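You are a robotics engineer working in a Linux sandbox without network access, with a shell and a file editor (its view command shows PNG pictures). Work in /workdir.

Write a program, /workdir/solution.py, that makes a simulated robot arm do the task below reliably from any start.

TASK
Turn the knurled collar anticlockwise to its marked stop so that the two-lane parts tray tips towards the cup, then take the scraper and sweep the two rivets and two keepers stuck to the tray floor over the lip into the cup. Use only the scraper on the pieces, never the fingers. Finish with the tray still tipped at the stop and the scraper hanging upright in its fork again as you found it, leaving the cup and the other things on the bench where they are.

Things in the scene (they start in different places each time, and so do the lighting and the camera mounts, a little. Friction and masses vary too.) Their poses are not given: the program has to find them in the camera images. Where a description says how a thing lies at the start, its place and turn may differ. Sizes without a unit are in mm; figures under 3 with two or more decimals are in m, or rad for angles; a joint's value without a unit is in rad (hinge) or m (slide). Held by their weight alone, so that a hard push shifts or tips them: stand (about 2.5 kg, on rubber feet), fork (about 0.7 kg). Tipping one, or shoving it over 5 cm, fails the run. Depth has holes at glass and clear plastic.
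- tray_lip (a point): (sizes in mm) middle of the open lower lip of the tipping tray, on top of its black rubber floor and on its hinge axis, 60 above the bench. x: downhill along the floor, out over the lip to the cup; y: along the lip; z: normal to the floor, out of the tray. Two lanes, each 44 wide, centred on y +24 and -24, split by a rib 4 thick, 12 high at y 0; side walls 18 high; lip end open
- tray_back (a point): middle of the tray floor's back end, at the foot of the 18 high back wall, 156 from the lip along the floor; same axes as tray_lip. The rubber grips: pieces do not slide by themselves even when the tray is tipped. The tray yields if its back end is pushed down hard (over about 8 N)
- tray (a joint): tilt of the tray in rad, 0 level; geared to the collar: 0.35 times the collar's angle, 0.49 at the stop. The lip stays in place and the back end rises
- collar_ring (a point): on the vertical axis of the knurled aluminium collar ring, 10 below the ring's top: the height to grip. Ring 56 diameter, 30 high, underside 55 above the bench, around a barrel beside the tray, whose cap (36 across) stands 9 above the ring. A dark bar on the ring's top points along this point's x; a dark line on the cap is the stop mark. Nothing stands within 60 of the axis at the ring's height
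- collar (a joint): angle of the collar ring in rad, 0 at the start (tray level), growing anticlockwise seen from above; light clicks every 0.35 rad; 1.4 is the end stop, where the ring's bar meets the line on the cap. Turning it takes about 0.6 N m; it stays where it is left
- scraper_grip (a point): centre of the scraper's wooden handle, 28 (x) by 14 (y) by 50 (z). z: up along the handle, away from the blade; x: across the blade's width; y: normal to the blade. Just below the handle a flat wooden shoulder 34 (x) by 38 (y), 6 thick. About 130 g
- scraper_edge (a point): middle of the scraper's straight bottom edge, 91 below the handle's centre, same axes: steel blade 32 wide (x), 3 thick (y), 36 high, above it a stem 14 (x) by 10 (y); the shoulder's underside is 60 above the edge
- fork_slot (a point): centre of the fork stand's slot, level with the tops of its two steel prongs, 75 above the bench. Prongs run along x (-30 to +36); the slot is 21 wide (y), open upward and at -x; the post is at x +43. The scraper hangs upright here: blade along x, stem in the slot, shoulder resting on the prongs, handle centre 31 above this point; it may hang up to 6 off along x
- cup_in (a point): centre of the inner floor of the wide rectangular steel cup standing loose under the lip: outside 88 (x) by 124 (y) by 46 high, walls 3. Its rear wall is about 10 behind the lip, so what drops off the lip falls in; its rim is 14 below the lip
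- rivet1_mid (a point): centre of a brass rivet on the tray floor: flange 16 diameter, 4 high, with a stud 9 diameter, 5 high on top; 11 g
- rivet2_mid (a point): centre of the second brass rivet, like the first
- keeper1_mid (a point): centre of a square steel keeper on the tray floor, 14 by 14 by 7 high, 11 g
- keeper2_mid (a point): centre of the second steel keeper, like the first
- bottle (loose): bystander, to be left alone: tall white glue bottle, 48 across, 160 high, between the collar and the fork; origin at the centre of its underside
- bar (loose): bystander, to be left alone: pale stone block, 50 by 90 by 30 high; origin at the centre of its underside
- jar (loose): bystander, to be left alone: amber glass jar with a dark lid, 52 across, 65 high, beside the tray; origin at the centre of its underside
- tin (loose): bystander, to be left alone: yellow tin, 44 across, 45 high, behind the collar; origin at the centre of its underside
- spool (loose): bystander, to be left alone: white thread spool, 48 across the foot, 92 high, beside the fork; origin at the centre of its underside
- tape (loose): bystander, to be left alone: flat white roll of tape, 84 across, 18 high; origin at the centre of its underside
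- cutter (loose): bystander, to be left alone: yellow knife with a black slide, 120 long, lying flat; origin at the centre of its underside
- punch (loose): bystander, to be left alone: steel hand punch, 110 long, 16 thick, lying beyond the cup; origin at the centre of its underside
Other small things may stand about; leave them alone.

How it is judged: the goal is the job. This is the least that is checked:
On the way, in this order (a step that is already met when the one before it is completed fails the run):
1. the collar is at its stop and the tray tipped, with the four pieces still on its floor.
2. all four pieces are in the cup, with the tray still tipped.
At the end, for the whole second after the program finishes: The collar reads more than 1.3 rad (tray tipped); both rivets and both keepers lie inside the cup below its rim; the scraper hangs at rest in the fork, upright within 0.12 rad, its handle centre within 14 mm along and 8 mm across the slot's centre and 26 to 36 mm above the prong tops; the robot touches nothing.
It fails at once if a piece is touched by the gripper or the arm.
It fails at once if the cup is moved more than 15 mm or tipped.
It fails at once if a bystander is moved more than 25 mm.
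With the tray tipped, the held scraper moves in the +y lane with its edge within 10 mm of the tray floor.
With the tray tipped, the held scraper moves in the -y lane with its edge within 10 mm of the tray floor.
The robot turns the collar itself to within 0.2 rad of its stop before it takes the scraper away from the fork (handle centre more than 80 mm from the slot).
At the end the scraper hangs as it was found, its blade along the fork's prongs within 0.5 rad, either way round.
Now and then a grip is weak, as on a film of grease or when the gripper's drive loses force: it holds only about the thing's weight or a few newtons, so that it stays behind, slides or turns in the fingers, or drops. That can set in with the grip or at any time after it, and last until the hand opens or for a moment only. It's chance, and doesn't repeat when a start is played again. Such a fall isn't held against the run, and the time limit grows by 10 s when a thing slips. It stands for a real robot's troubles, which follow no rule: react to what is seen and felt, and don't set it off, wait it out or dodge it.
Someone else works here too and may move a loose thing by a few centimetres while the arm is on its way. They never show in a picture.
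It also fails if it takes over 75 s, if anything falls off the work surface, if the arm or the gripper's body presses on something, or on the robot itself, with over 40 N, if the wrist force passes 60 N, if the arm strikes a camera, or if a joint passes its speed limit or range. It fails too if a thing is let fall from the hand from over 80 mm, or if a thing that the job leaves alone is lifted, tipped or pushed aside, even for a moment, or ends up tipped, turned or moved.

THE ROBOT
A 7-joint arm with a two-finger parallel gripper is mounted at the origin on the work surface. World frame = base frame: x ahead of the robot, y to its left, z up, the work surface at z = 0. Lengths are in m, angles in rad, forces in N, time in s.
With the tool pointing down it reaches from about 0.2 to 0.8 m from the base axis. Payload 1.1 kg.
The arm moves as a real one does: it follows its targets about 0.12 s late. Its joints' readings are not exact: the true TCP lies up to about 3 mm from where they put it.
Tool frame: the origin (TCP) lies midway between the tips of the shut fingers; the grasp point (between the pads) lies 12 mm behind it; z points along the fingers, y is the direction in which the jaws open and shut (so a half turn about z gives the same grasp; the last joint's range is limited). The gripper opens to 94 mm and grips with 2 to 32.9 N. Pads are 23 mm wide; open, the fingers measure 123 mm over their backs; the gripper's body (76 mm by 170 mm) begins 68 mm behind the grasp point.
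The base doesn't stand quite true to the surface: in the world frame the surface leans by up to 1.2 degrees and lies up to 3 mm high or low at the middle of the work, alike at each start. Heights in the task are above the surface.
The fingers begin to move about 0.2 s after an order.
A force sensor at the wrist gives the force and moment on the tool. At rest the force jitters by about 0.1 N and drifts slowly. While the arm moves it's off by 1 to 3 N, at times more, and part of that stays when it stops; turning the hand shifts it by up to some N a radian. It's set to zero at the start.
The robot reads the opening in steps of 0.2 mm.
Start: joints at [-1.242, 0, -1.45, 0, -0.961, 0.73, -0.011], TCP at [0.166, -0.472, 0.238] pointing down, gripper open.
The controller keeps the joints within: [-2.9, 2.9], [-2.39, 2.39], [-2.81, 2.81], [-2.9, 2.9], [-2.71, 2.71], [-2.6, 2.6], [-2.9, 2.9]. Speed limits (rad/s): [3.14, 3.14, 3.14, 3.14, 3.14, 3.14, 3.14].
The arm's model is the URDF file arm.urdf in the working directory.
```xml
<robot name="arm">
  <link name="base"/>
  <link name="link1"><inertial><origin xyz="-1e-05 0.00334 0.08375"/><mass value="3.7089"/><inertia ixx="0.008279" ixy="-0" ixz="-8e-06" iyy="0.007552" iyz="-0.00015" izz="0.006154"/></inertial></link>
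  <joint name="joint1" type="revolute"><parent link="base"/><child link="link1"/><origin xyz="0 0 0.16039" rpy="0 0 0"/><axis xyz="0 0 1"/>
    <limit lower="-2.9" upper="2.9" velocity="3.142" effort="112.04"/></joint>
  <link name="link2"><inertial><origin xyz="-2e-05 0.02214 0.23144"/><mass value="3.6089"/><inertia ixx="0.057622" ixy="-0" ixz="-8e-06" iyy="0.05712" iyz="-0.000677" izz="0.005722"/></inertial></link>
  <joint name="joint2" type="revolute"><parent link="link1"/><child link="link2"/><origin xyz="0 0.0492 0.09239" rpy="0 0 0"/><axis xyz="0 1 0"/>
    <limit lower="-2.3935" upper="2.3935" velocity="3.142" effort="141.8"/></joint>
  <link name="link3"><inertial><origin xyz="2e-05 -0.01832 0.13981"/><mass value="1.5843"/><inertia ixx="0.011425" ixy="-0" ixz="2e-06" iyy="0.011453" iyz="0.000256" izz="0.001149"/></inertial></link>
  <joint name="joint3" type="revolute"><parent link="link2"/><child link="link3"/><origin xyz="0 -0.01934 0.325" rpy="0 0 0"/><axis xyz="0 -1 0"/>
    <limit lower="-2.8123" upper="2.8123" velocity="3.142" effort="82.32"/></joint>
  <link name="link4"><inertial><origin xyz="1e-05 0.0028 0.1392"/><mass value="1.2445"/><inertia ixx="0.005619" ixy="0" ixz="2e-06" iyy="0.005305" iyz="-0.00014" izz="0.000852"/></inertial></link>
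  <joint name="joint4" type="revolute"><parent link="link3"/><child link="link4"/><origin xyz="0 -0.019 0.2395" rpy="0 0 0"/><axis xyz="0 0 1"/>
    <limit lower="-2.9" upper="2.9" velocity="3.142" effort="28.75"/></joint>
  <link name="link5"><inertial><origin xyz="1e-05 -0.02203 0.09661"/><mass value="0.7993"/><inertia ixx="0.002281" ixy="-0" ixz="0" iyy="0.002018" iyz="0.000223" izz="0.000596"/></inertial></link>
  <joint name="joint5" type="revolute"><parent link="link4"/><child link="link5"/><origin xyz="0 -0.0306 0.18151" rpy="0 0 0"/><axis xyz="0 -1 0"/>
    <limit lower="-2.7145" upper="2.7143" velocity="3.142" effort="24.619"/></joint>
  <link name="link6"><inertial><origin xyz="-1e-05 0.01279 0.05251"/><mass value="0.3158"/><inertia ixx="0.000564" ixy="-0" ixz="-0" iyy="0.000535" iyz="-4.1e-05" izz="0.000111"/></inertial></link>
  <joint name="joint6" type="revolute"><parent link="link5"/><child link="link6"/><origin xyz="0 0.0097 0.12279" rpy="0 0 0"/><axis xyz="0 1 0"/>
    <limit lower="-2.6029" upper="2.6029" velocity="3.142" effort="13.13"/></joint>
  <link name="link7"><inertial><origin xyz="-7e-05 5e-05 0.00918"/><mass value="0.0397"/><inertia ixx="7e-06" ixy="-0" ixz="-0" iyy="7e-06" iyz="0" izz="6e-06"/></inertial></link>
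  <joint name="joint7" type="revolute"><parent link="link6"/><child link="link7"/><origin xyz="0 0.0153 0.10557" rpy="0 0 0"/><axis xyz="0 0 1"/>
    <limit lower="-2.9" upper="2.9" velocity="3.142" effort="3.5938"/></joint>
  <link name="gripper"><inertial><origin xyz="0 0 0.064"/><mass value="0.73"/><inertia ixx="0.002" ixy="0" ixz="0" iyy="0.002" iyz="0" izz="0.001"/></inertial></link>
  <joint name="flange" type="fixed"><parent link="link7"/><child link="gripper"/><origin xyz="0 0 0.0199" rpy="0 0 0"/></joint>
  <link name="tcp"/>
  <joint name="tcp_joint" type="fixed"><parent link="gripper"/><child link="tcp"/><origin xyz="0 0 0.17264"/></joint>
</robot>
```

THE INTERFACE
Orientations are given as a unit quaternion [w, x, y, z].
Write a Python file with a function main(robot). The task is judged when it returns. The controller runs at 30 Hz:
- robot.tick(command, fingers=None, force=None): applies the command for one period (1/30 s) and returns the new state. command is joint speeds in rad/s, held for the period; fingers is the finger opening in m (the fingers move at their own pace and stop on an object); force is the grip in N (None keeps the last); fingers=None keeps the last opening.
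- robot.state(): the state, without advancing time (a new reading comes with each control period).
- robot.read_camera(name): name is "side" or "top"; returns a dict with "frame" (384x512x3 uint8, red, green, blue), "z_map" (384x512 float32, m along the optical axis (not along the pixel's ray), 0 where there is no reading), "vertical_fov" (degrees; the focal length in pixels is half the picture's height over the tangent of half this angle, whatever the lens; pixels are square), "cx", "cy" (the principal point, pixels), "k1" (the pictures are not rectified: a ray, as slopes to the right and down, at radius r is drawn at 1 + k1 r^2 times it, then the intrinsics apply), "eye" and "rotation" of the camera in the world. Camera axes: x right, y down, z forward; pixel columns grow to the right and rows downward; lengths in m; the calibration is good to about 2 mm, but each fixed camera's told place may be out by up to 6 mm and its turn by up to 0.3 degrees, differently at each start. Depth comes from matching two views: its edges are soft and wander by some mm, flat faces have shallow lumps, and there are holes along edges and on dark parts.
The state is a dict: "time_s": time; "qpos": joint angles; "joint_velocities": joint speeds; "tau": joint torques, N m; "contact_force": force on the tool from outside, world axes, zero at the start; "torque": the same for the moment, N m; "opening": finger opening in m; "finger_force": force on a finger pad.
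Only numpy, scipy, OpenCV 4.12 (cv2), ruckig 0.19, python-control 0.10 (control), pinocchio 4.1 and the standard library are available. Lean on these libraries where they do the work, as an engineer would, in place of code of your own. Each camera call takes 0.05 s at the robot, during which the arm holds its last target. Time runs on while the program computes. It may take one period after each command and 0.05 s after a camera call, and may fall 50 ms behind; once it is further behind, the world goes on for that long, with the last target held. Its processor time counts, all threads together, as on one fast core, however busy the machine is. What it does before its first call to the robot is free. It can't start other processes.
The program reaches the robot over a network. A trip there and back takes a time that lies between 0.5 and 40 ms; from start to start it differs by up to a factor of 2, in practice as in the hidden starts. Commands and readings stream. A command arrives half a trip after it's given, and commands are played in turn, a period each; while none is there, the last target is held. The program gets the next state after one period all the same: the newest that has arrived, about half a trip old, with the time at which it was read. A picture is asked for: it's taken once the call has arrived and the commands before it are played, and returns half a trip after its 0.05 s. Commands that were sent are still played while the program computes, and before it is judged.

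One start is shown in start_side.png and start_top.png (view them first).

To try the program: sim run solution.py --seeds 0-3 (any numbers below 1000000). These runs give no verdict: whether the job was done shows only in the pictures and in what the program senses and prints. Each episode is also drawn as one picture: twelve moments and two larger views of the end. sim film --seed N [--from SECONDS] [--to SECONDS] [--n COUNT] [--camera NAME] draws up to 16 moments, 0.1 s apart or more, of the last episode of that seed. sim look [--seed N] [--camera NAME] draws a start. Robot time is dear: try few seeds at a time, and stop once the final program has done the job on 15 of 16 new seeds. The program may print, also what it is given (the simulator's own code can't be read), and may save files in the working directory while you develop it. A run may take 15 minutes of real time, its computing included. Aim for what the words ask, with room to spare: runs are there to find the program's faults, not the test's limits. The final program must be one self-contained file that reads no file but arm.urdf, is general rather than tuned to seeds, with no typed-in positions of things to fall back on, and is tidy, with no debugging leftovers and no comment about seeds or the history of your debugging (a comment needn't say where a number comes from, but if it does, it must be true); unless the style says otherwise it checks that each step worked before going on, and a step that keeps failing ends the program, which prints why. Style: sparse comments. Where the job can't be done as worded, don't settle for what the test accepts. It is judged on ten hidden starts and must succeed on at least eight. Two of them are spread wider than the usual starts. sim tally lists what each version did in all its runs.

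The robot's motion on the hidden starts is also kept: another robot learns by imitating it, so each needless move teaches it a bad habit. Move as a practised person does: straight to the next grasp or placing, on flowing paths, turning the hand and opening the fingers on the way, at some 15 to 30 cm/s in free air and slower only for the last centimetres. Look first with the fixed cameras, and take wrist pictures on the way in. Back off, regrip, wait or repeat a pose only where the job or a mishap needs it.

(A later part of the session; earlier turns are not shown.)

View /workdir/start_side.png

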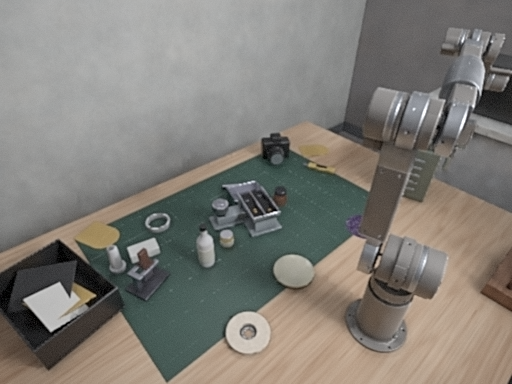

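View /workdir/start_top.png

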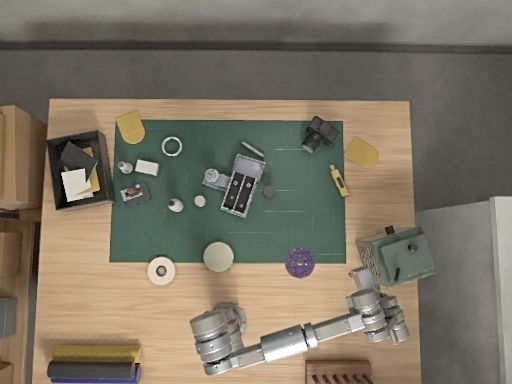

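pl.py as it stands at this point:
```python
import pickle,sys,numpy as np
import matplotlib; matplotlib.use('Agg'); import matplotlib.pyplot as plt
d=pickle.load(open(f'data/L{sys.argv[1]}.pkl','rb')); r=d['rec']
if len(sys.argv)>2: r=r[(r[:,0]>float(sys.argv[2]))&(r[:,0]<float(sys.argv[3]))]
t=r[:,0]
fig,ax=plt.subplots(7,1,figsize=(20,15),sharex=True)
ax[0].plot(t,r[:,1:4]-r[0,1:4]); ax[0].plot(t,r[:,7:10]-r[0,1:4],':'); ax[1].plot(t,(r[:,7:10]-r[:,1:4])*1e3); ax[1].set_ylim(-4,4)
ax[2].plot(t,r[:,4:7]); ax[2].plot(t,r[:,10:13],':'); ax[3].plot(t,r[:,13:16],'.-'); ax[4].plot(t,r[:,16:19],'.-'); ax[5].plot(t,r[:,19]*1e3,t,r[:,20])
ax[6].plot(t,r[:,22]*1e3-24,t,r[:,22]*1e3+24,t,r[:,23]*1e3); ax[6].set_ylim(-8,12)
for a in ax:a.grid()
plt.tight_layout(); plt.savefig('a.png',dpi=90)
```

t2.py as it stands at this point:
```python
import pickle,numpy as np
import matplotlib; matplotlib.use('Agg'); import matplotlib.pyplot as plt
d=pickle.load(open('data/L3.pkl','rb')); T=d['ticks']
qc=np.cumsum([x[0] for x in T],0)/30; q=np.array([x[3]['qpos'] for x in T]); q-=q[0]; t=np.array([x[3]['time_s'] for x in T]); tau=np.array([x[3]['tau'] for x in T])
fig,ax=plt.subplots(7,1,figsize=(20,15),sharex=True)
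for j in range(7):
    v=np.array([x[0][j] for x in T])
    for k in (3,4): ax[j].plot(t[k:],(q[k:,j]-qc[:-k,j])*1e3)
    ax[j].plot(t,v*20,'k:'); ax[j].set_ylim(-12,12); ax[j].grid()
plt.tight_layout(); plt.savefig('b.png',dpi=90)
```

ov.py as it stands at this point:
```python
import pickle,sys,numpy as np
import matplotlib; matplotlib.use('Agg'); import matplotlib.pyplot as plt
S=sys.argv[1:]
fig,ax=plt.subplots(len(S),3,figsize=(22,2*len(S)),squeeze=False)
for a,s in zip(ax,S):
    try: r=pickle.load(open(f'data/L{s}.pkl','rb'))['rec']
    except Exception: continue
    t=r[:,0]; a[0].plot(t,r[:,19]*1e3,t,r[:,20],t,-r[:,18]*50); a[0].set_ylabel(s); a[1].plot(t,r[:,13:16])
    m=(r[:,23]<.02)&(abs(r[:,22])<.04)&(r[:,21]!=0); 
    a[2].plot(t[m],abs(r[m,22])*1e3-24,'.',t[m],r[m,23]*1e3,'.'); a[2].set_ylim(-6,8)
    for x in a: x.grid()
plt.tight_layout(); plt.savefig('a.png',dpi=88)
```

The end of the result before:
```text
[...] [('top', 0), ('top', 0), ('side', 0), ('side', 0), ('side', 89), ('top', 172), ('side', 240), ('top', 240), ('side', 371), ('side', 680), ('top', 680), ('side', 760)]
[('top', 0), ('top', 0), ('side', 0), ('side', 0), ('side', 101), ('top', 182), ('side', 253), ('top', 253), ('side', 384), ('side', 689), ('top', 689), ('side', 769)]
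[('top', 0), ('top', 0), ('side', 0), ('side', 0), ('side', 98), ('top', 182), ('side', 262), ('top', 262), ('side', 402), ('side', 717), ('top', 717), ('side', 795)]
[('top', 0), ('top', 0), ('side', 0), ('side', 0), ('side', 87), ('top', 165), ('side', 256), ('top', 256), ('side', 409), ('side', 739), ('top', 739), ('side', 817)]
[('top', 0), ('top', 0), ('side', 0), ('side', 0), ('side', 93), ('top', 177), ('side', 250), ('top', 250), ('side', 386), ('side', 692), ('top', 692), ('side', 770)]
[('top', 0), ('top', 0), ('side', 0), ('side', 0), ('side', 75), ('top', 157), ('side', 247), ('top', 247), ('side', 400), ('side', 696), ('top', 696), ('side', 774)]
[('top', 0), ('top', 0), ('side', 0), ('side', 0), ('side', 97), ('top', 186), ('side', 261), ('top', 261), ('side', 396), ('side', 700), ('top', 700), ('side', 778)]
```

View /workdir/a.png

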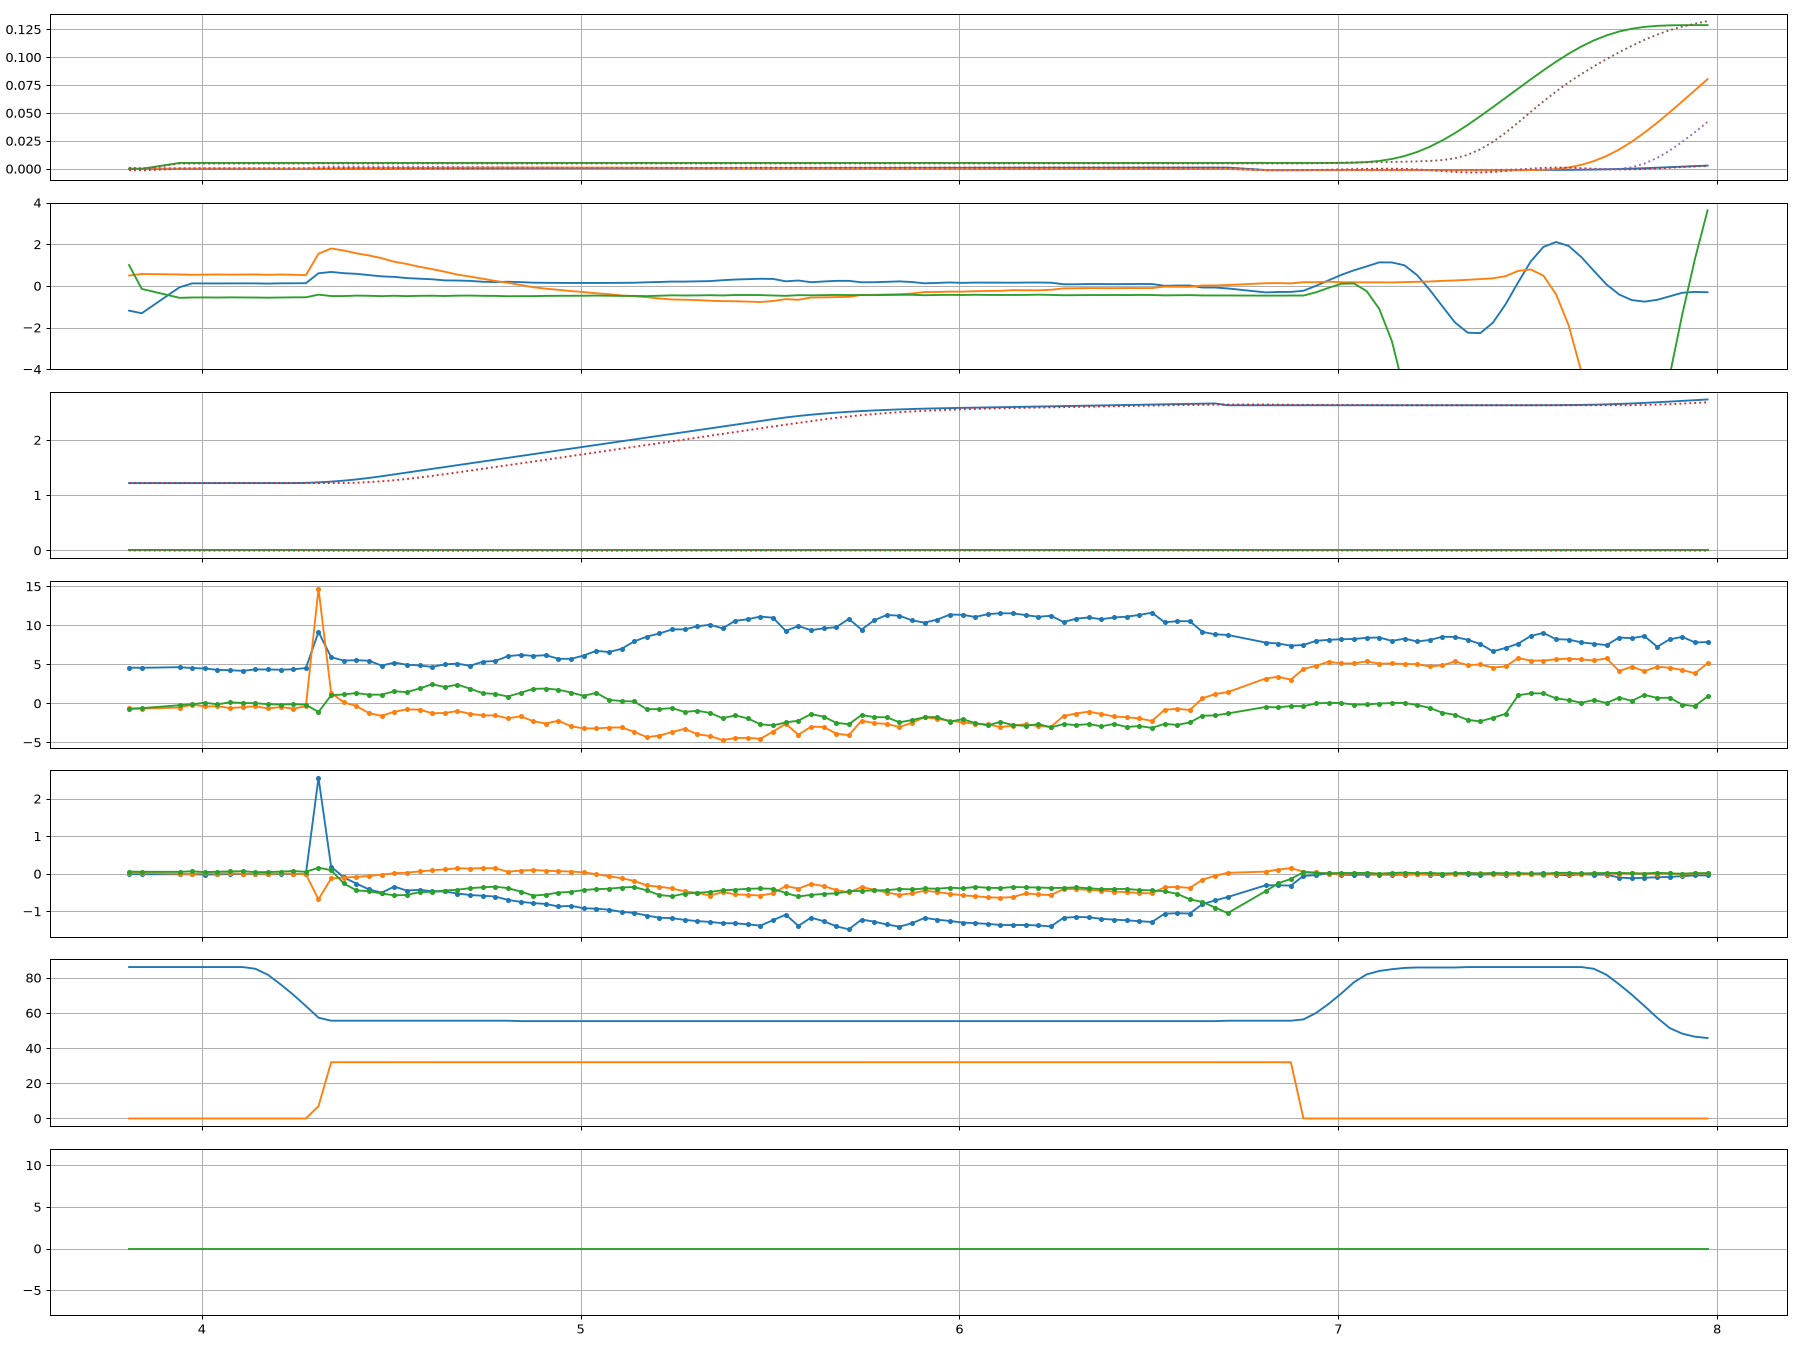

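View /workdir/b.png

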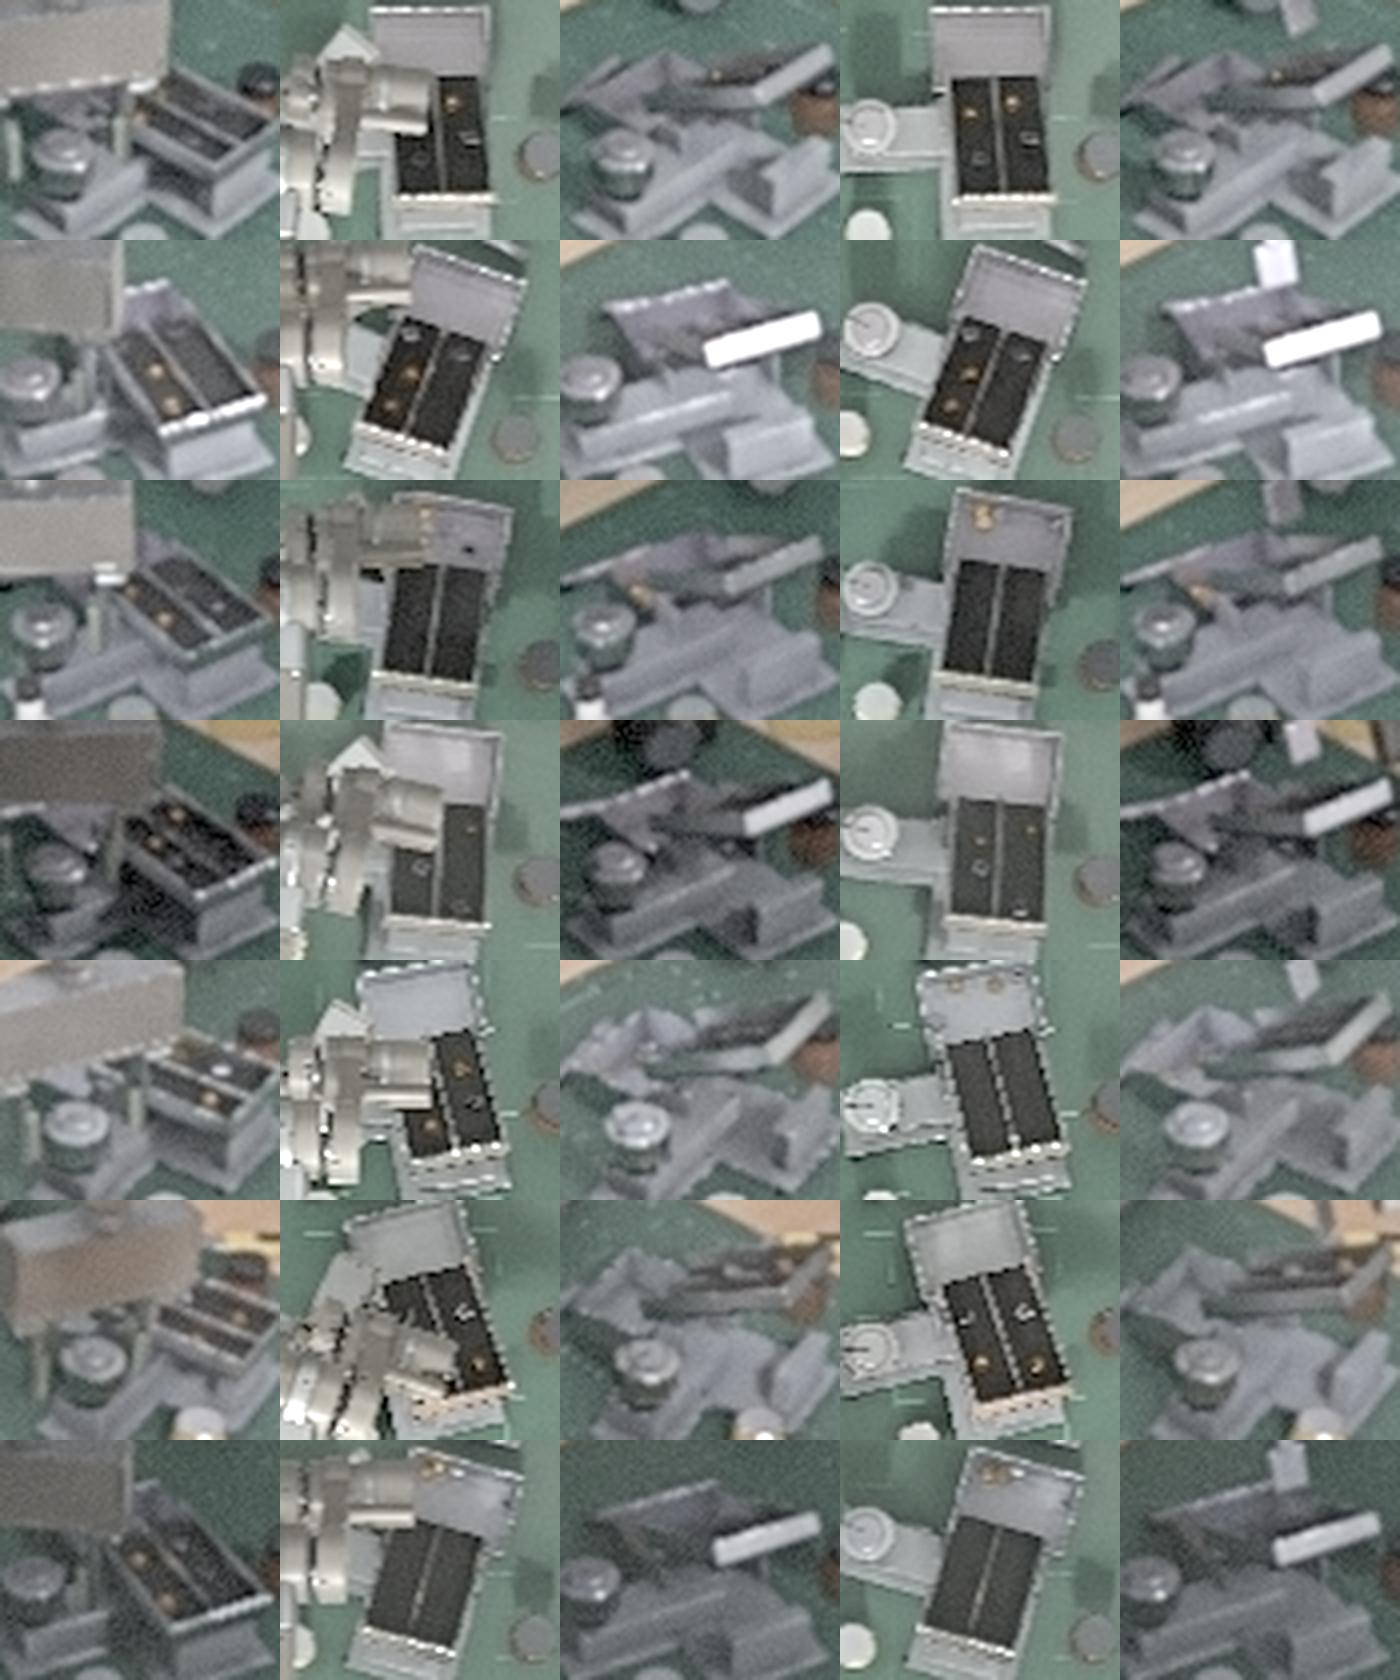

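```bash
cd /workdir; sim film --seed 8 --from 6.5 --to 8.0 --n 16 --camera top;  sim film --seed 5 --from 5.6 --to 7.1 --n 16 --camera top; python pl.py 5 4 8; ls -t pics | head -2; python - <<'E'
import cv2,glob,os,numpy as np
f=sorted(glob.glob('/workdir/pics/part*'),key=os.path.getmtime)[-2:]
for x in f: print(x,cv2.imread(x).shape)
rows=[]
for x in f:
    im=cv2.imread(x); h,w=im.shape[0]//4,im.shape[1]//4
    t=[cv2.resize(im[i*h+int(.36*h):i*h+int(.62*h),j*w+int(.44*w):j*w+int(.6*w)],(240,300),interpolation=cv2.INTER_CUBIC) for i in range(4) for j in range(4)]
    rows+=[np.hstack(t[:8]),np.hstack(t[8:])]
cv2.imwrite('/workdir/b.png',np.vstack(rows))
E
```

View /workdir/a.png

View /workdir/b.png

```text
picture: /workdir/pics/part_2_8.png
picture: /workdir/pics/part_3_5.png
part_3_5.png
part_2_8.png
/workdir/pics/part_2_8.png (900, 1200, 3)
/workdir/pics/part_3_5.png (900, 1200, 3)
```

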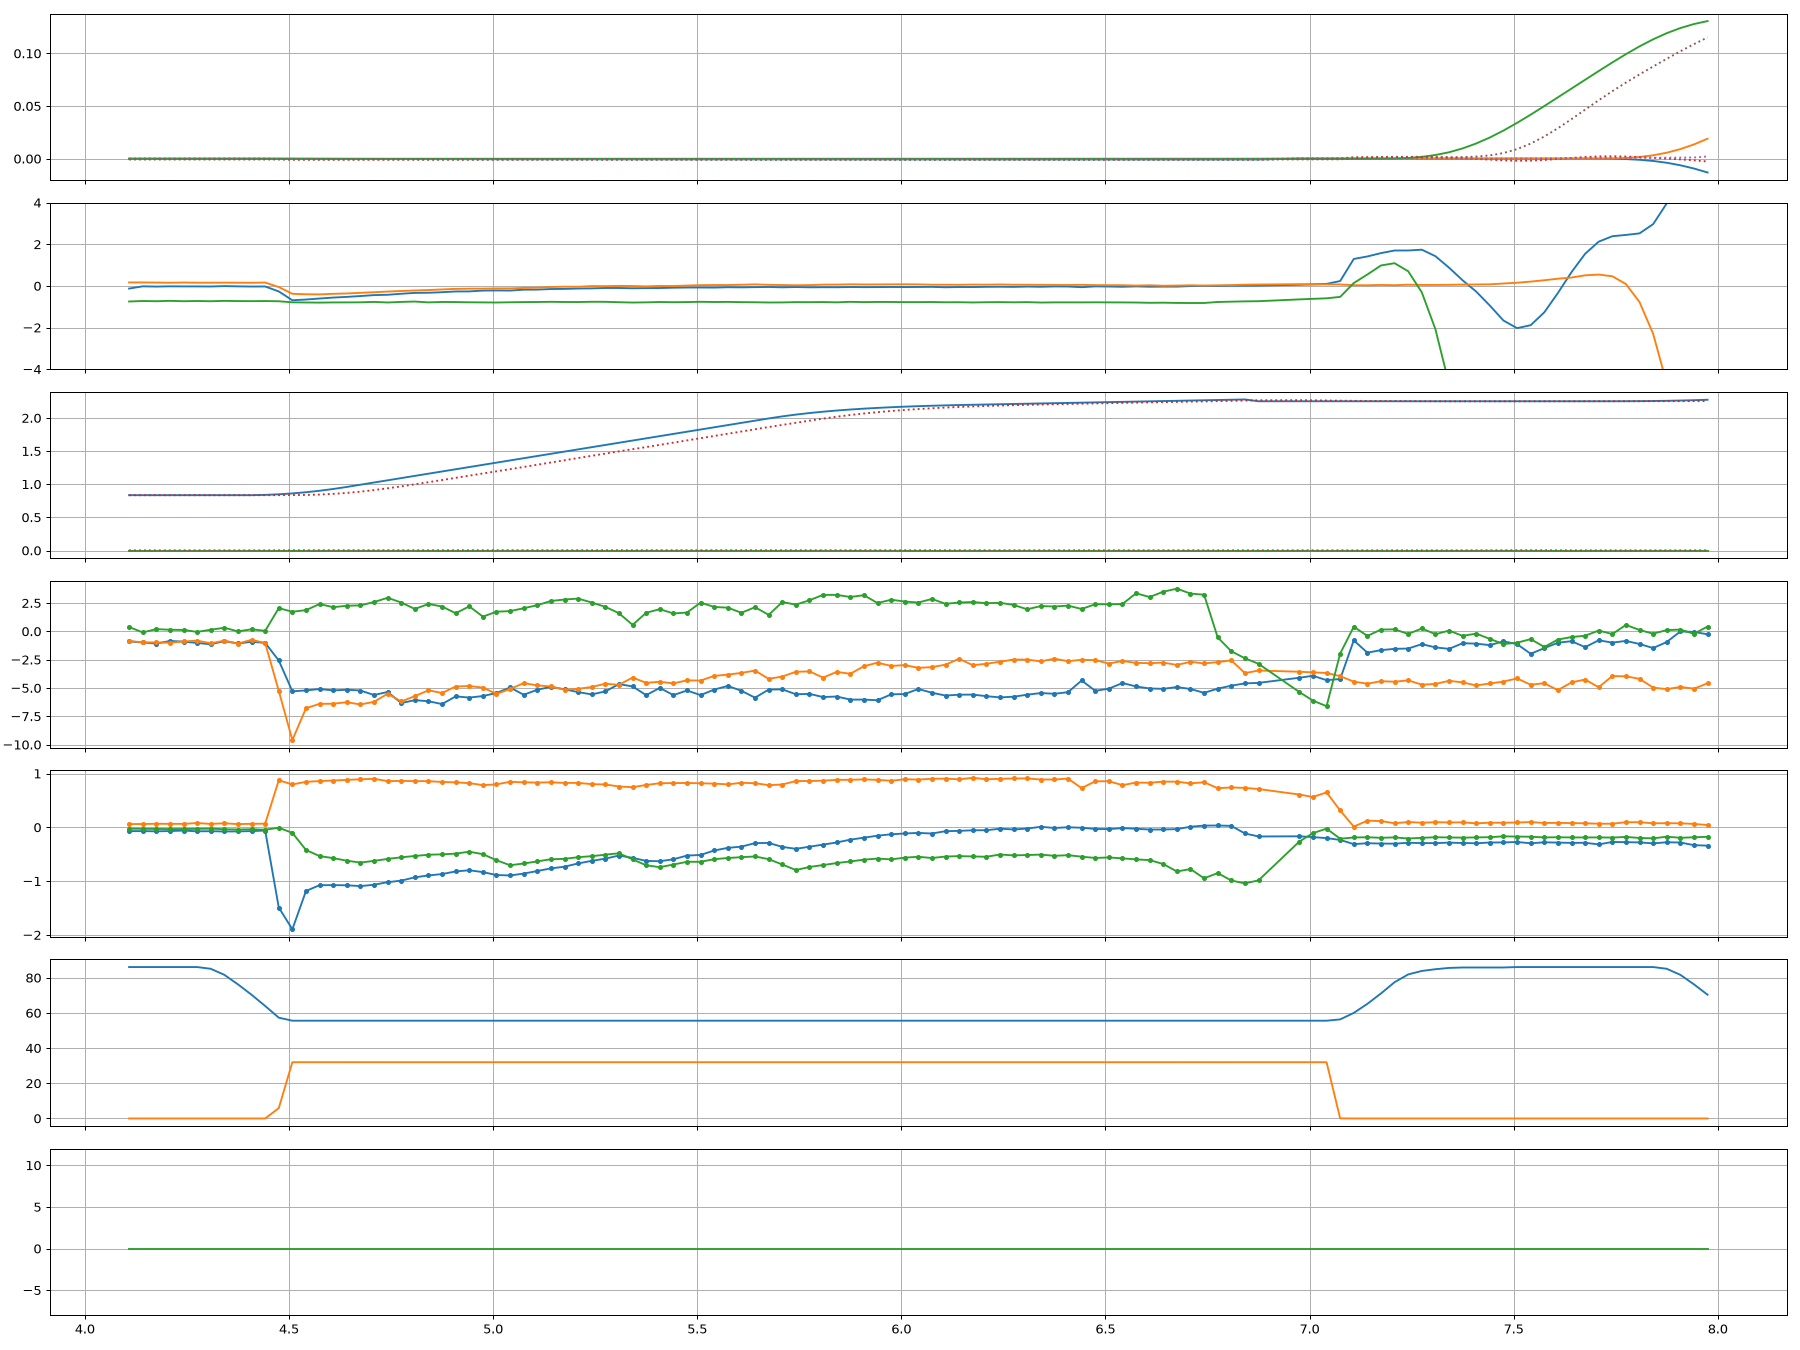

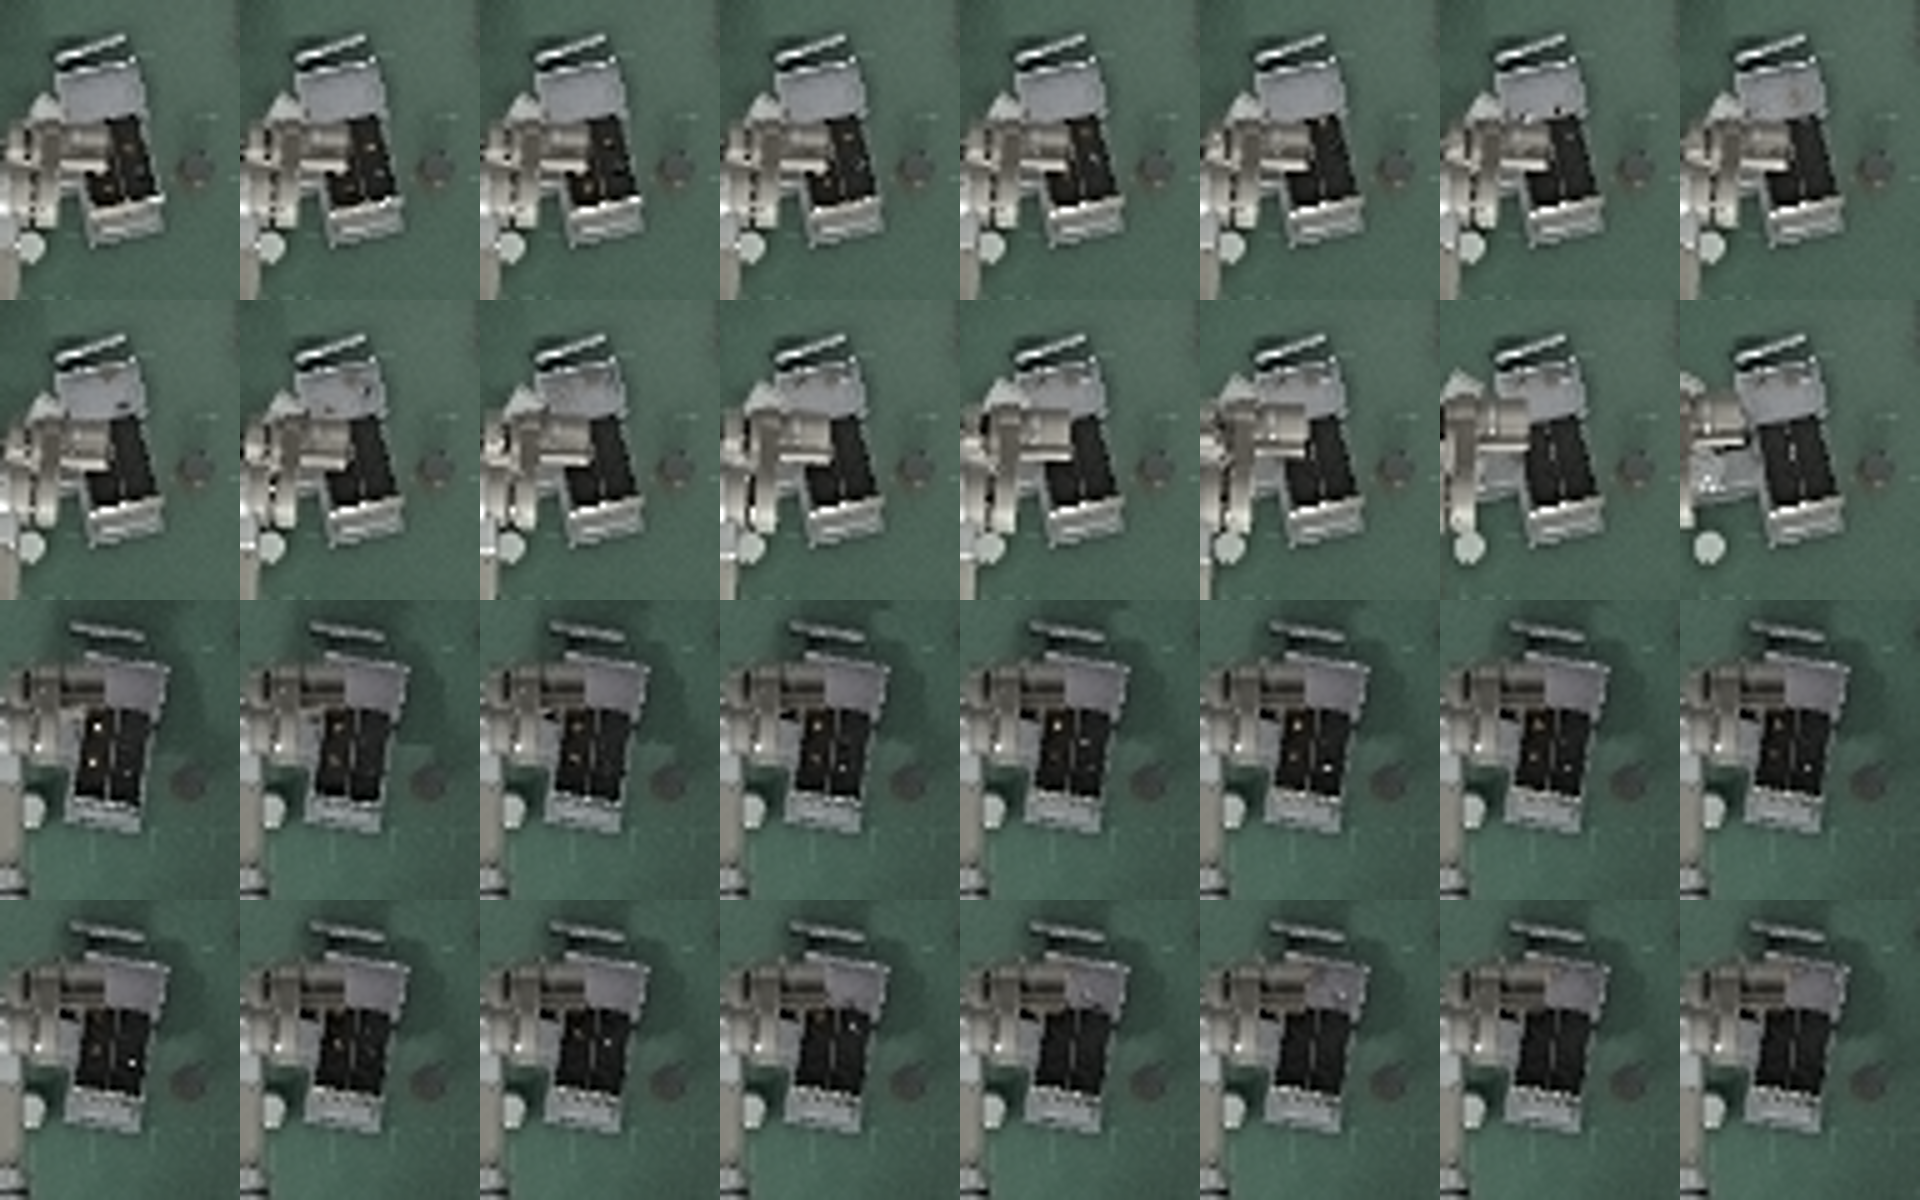

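```bash
cd /workdir; cat > t2.py <<'E'
import pickle,numpy as np,sys
import matplotlib; matplotlib.use('Agg'); import matplotlib.pyplot as plt
S=sys.argv[1:]
fig,ax=plt.subplots(len(S),4,figsize=(22,2*len(S)),squeeze=False)
for a,s in zip(ax,S):
    d=pickle.load(open(f'data/L{s}.pkl','rb')); T=d['ticks']; r=d['rec']
    m=np.flatnonzero((r[:,20]>3)&(r[:,19]>.05)); m=np.arange(m[0]-8,min(m[-1]+8,len(r))); t=r[m,0]
    v=np.array([x[3]['joint_velocities'] for x in T])[m]
    a[0].plot(t,v[:,:6]); a[0].set_ylim(-.03,.03); a[0].set_ylabel(s); a[1].plot(t,r[m,13:16]-r[m[0],13:16]); a[2].plot(t,r[m,16:19]-r[m[0],16:19]); a[3].plot(t,(r[m,7:10]-r[m[0],7:10])*1e3,t,v[:,6]*3,'k',t,(r[m,1:4]-r[m[0],7:10])*1e3,':');a[3].set_ylim(-5,5)
    for x in a:x.grid()
plt.tight_layout(); plt.savefig('a.png',dpi=88)
E
python t2.py 3 4 6 9 7 5 8 10 11
```

View /workdir/a.png

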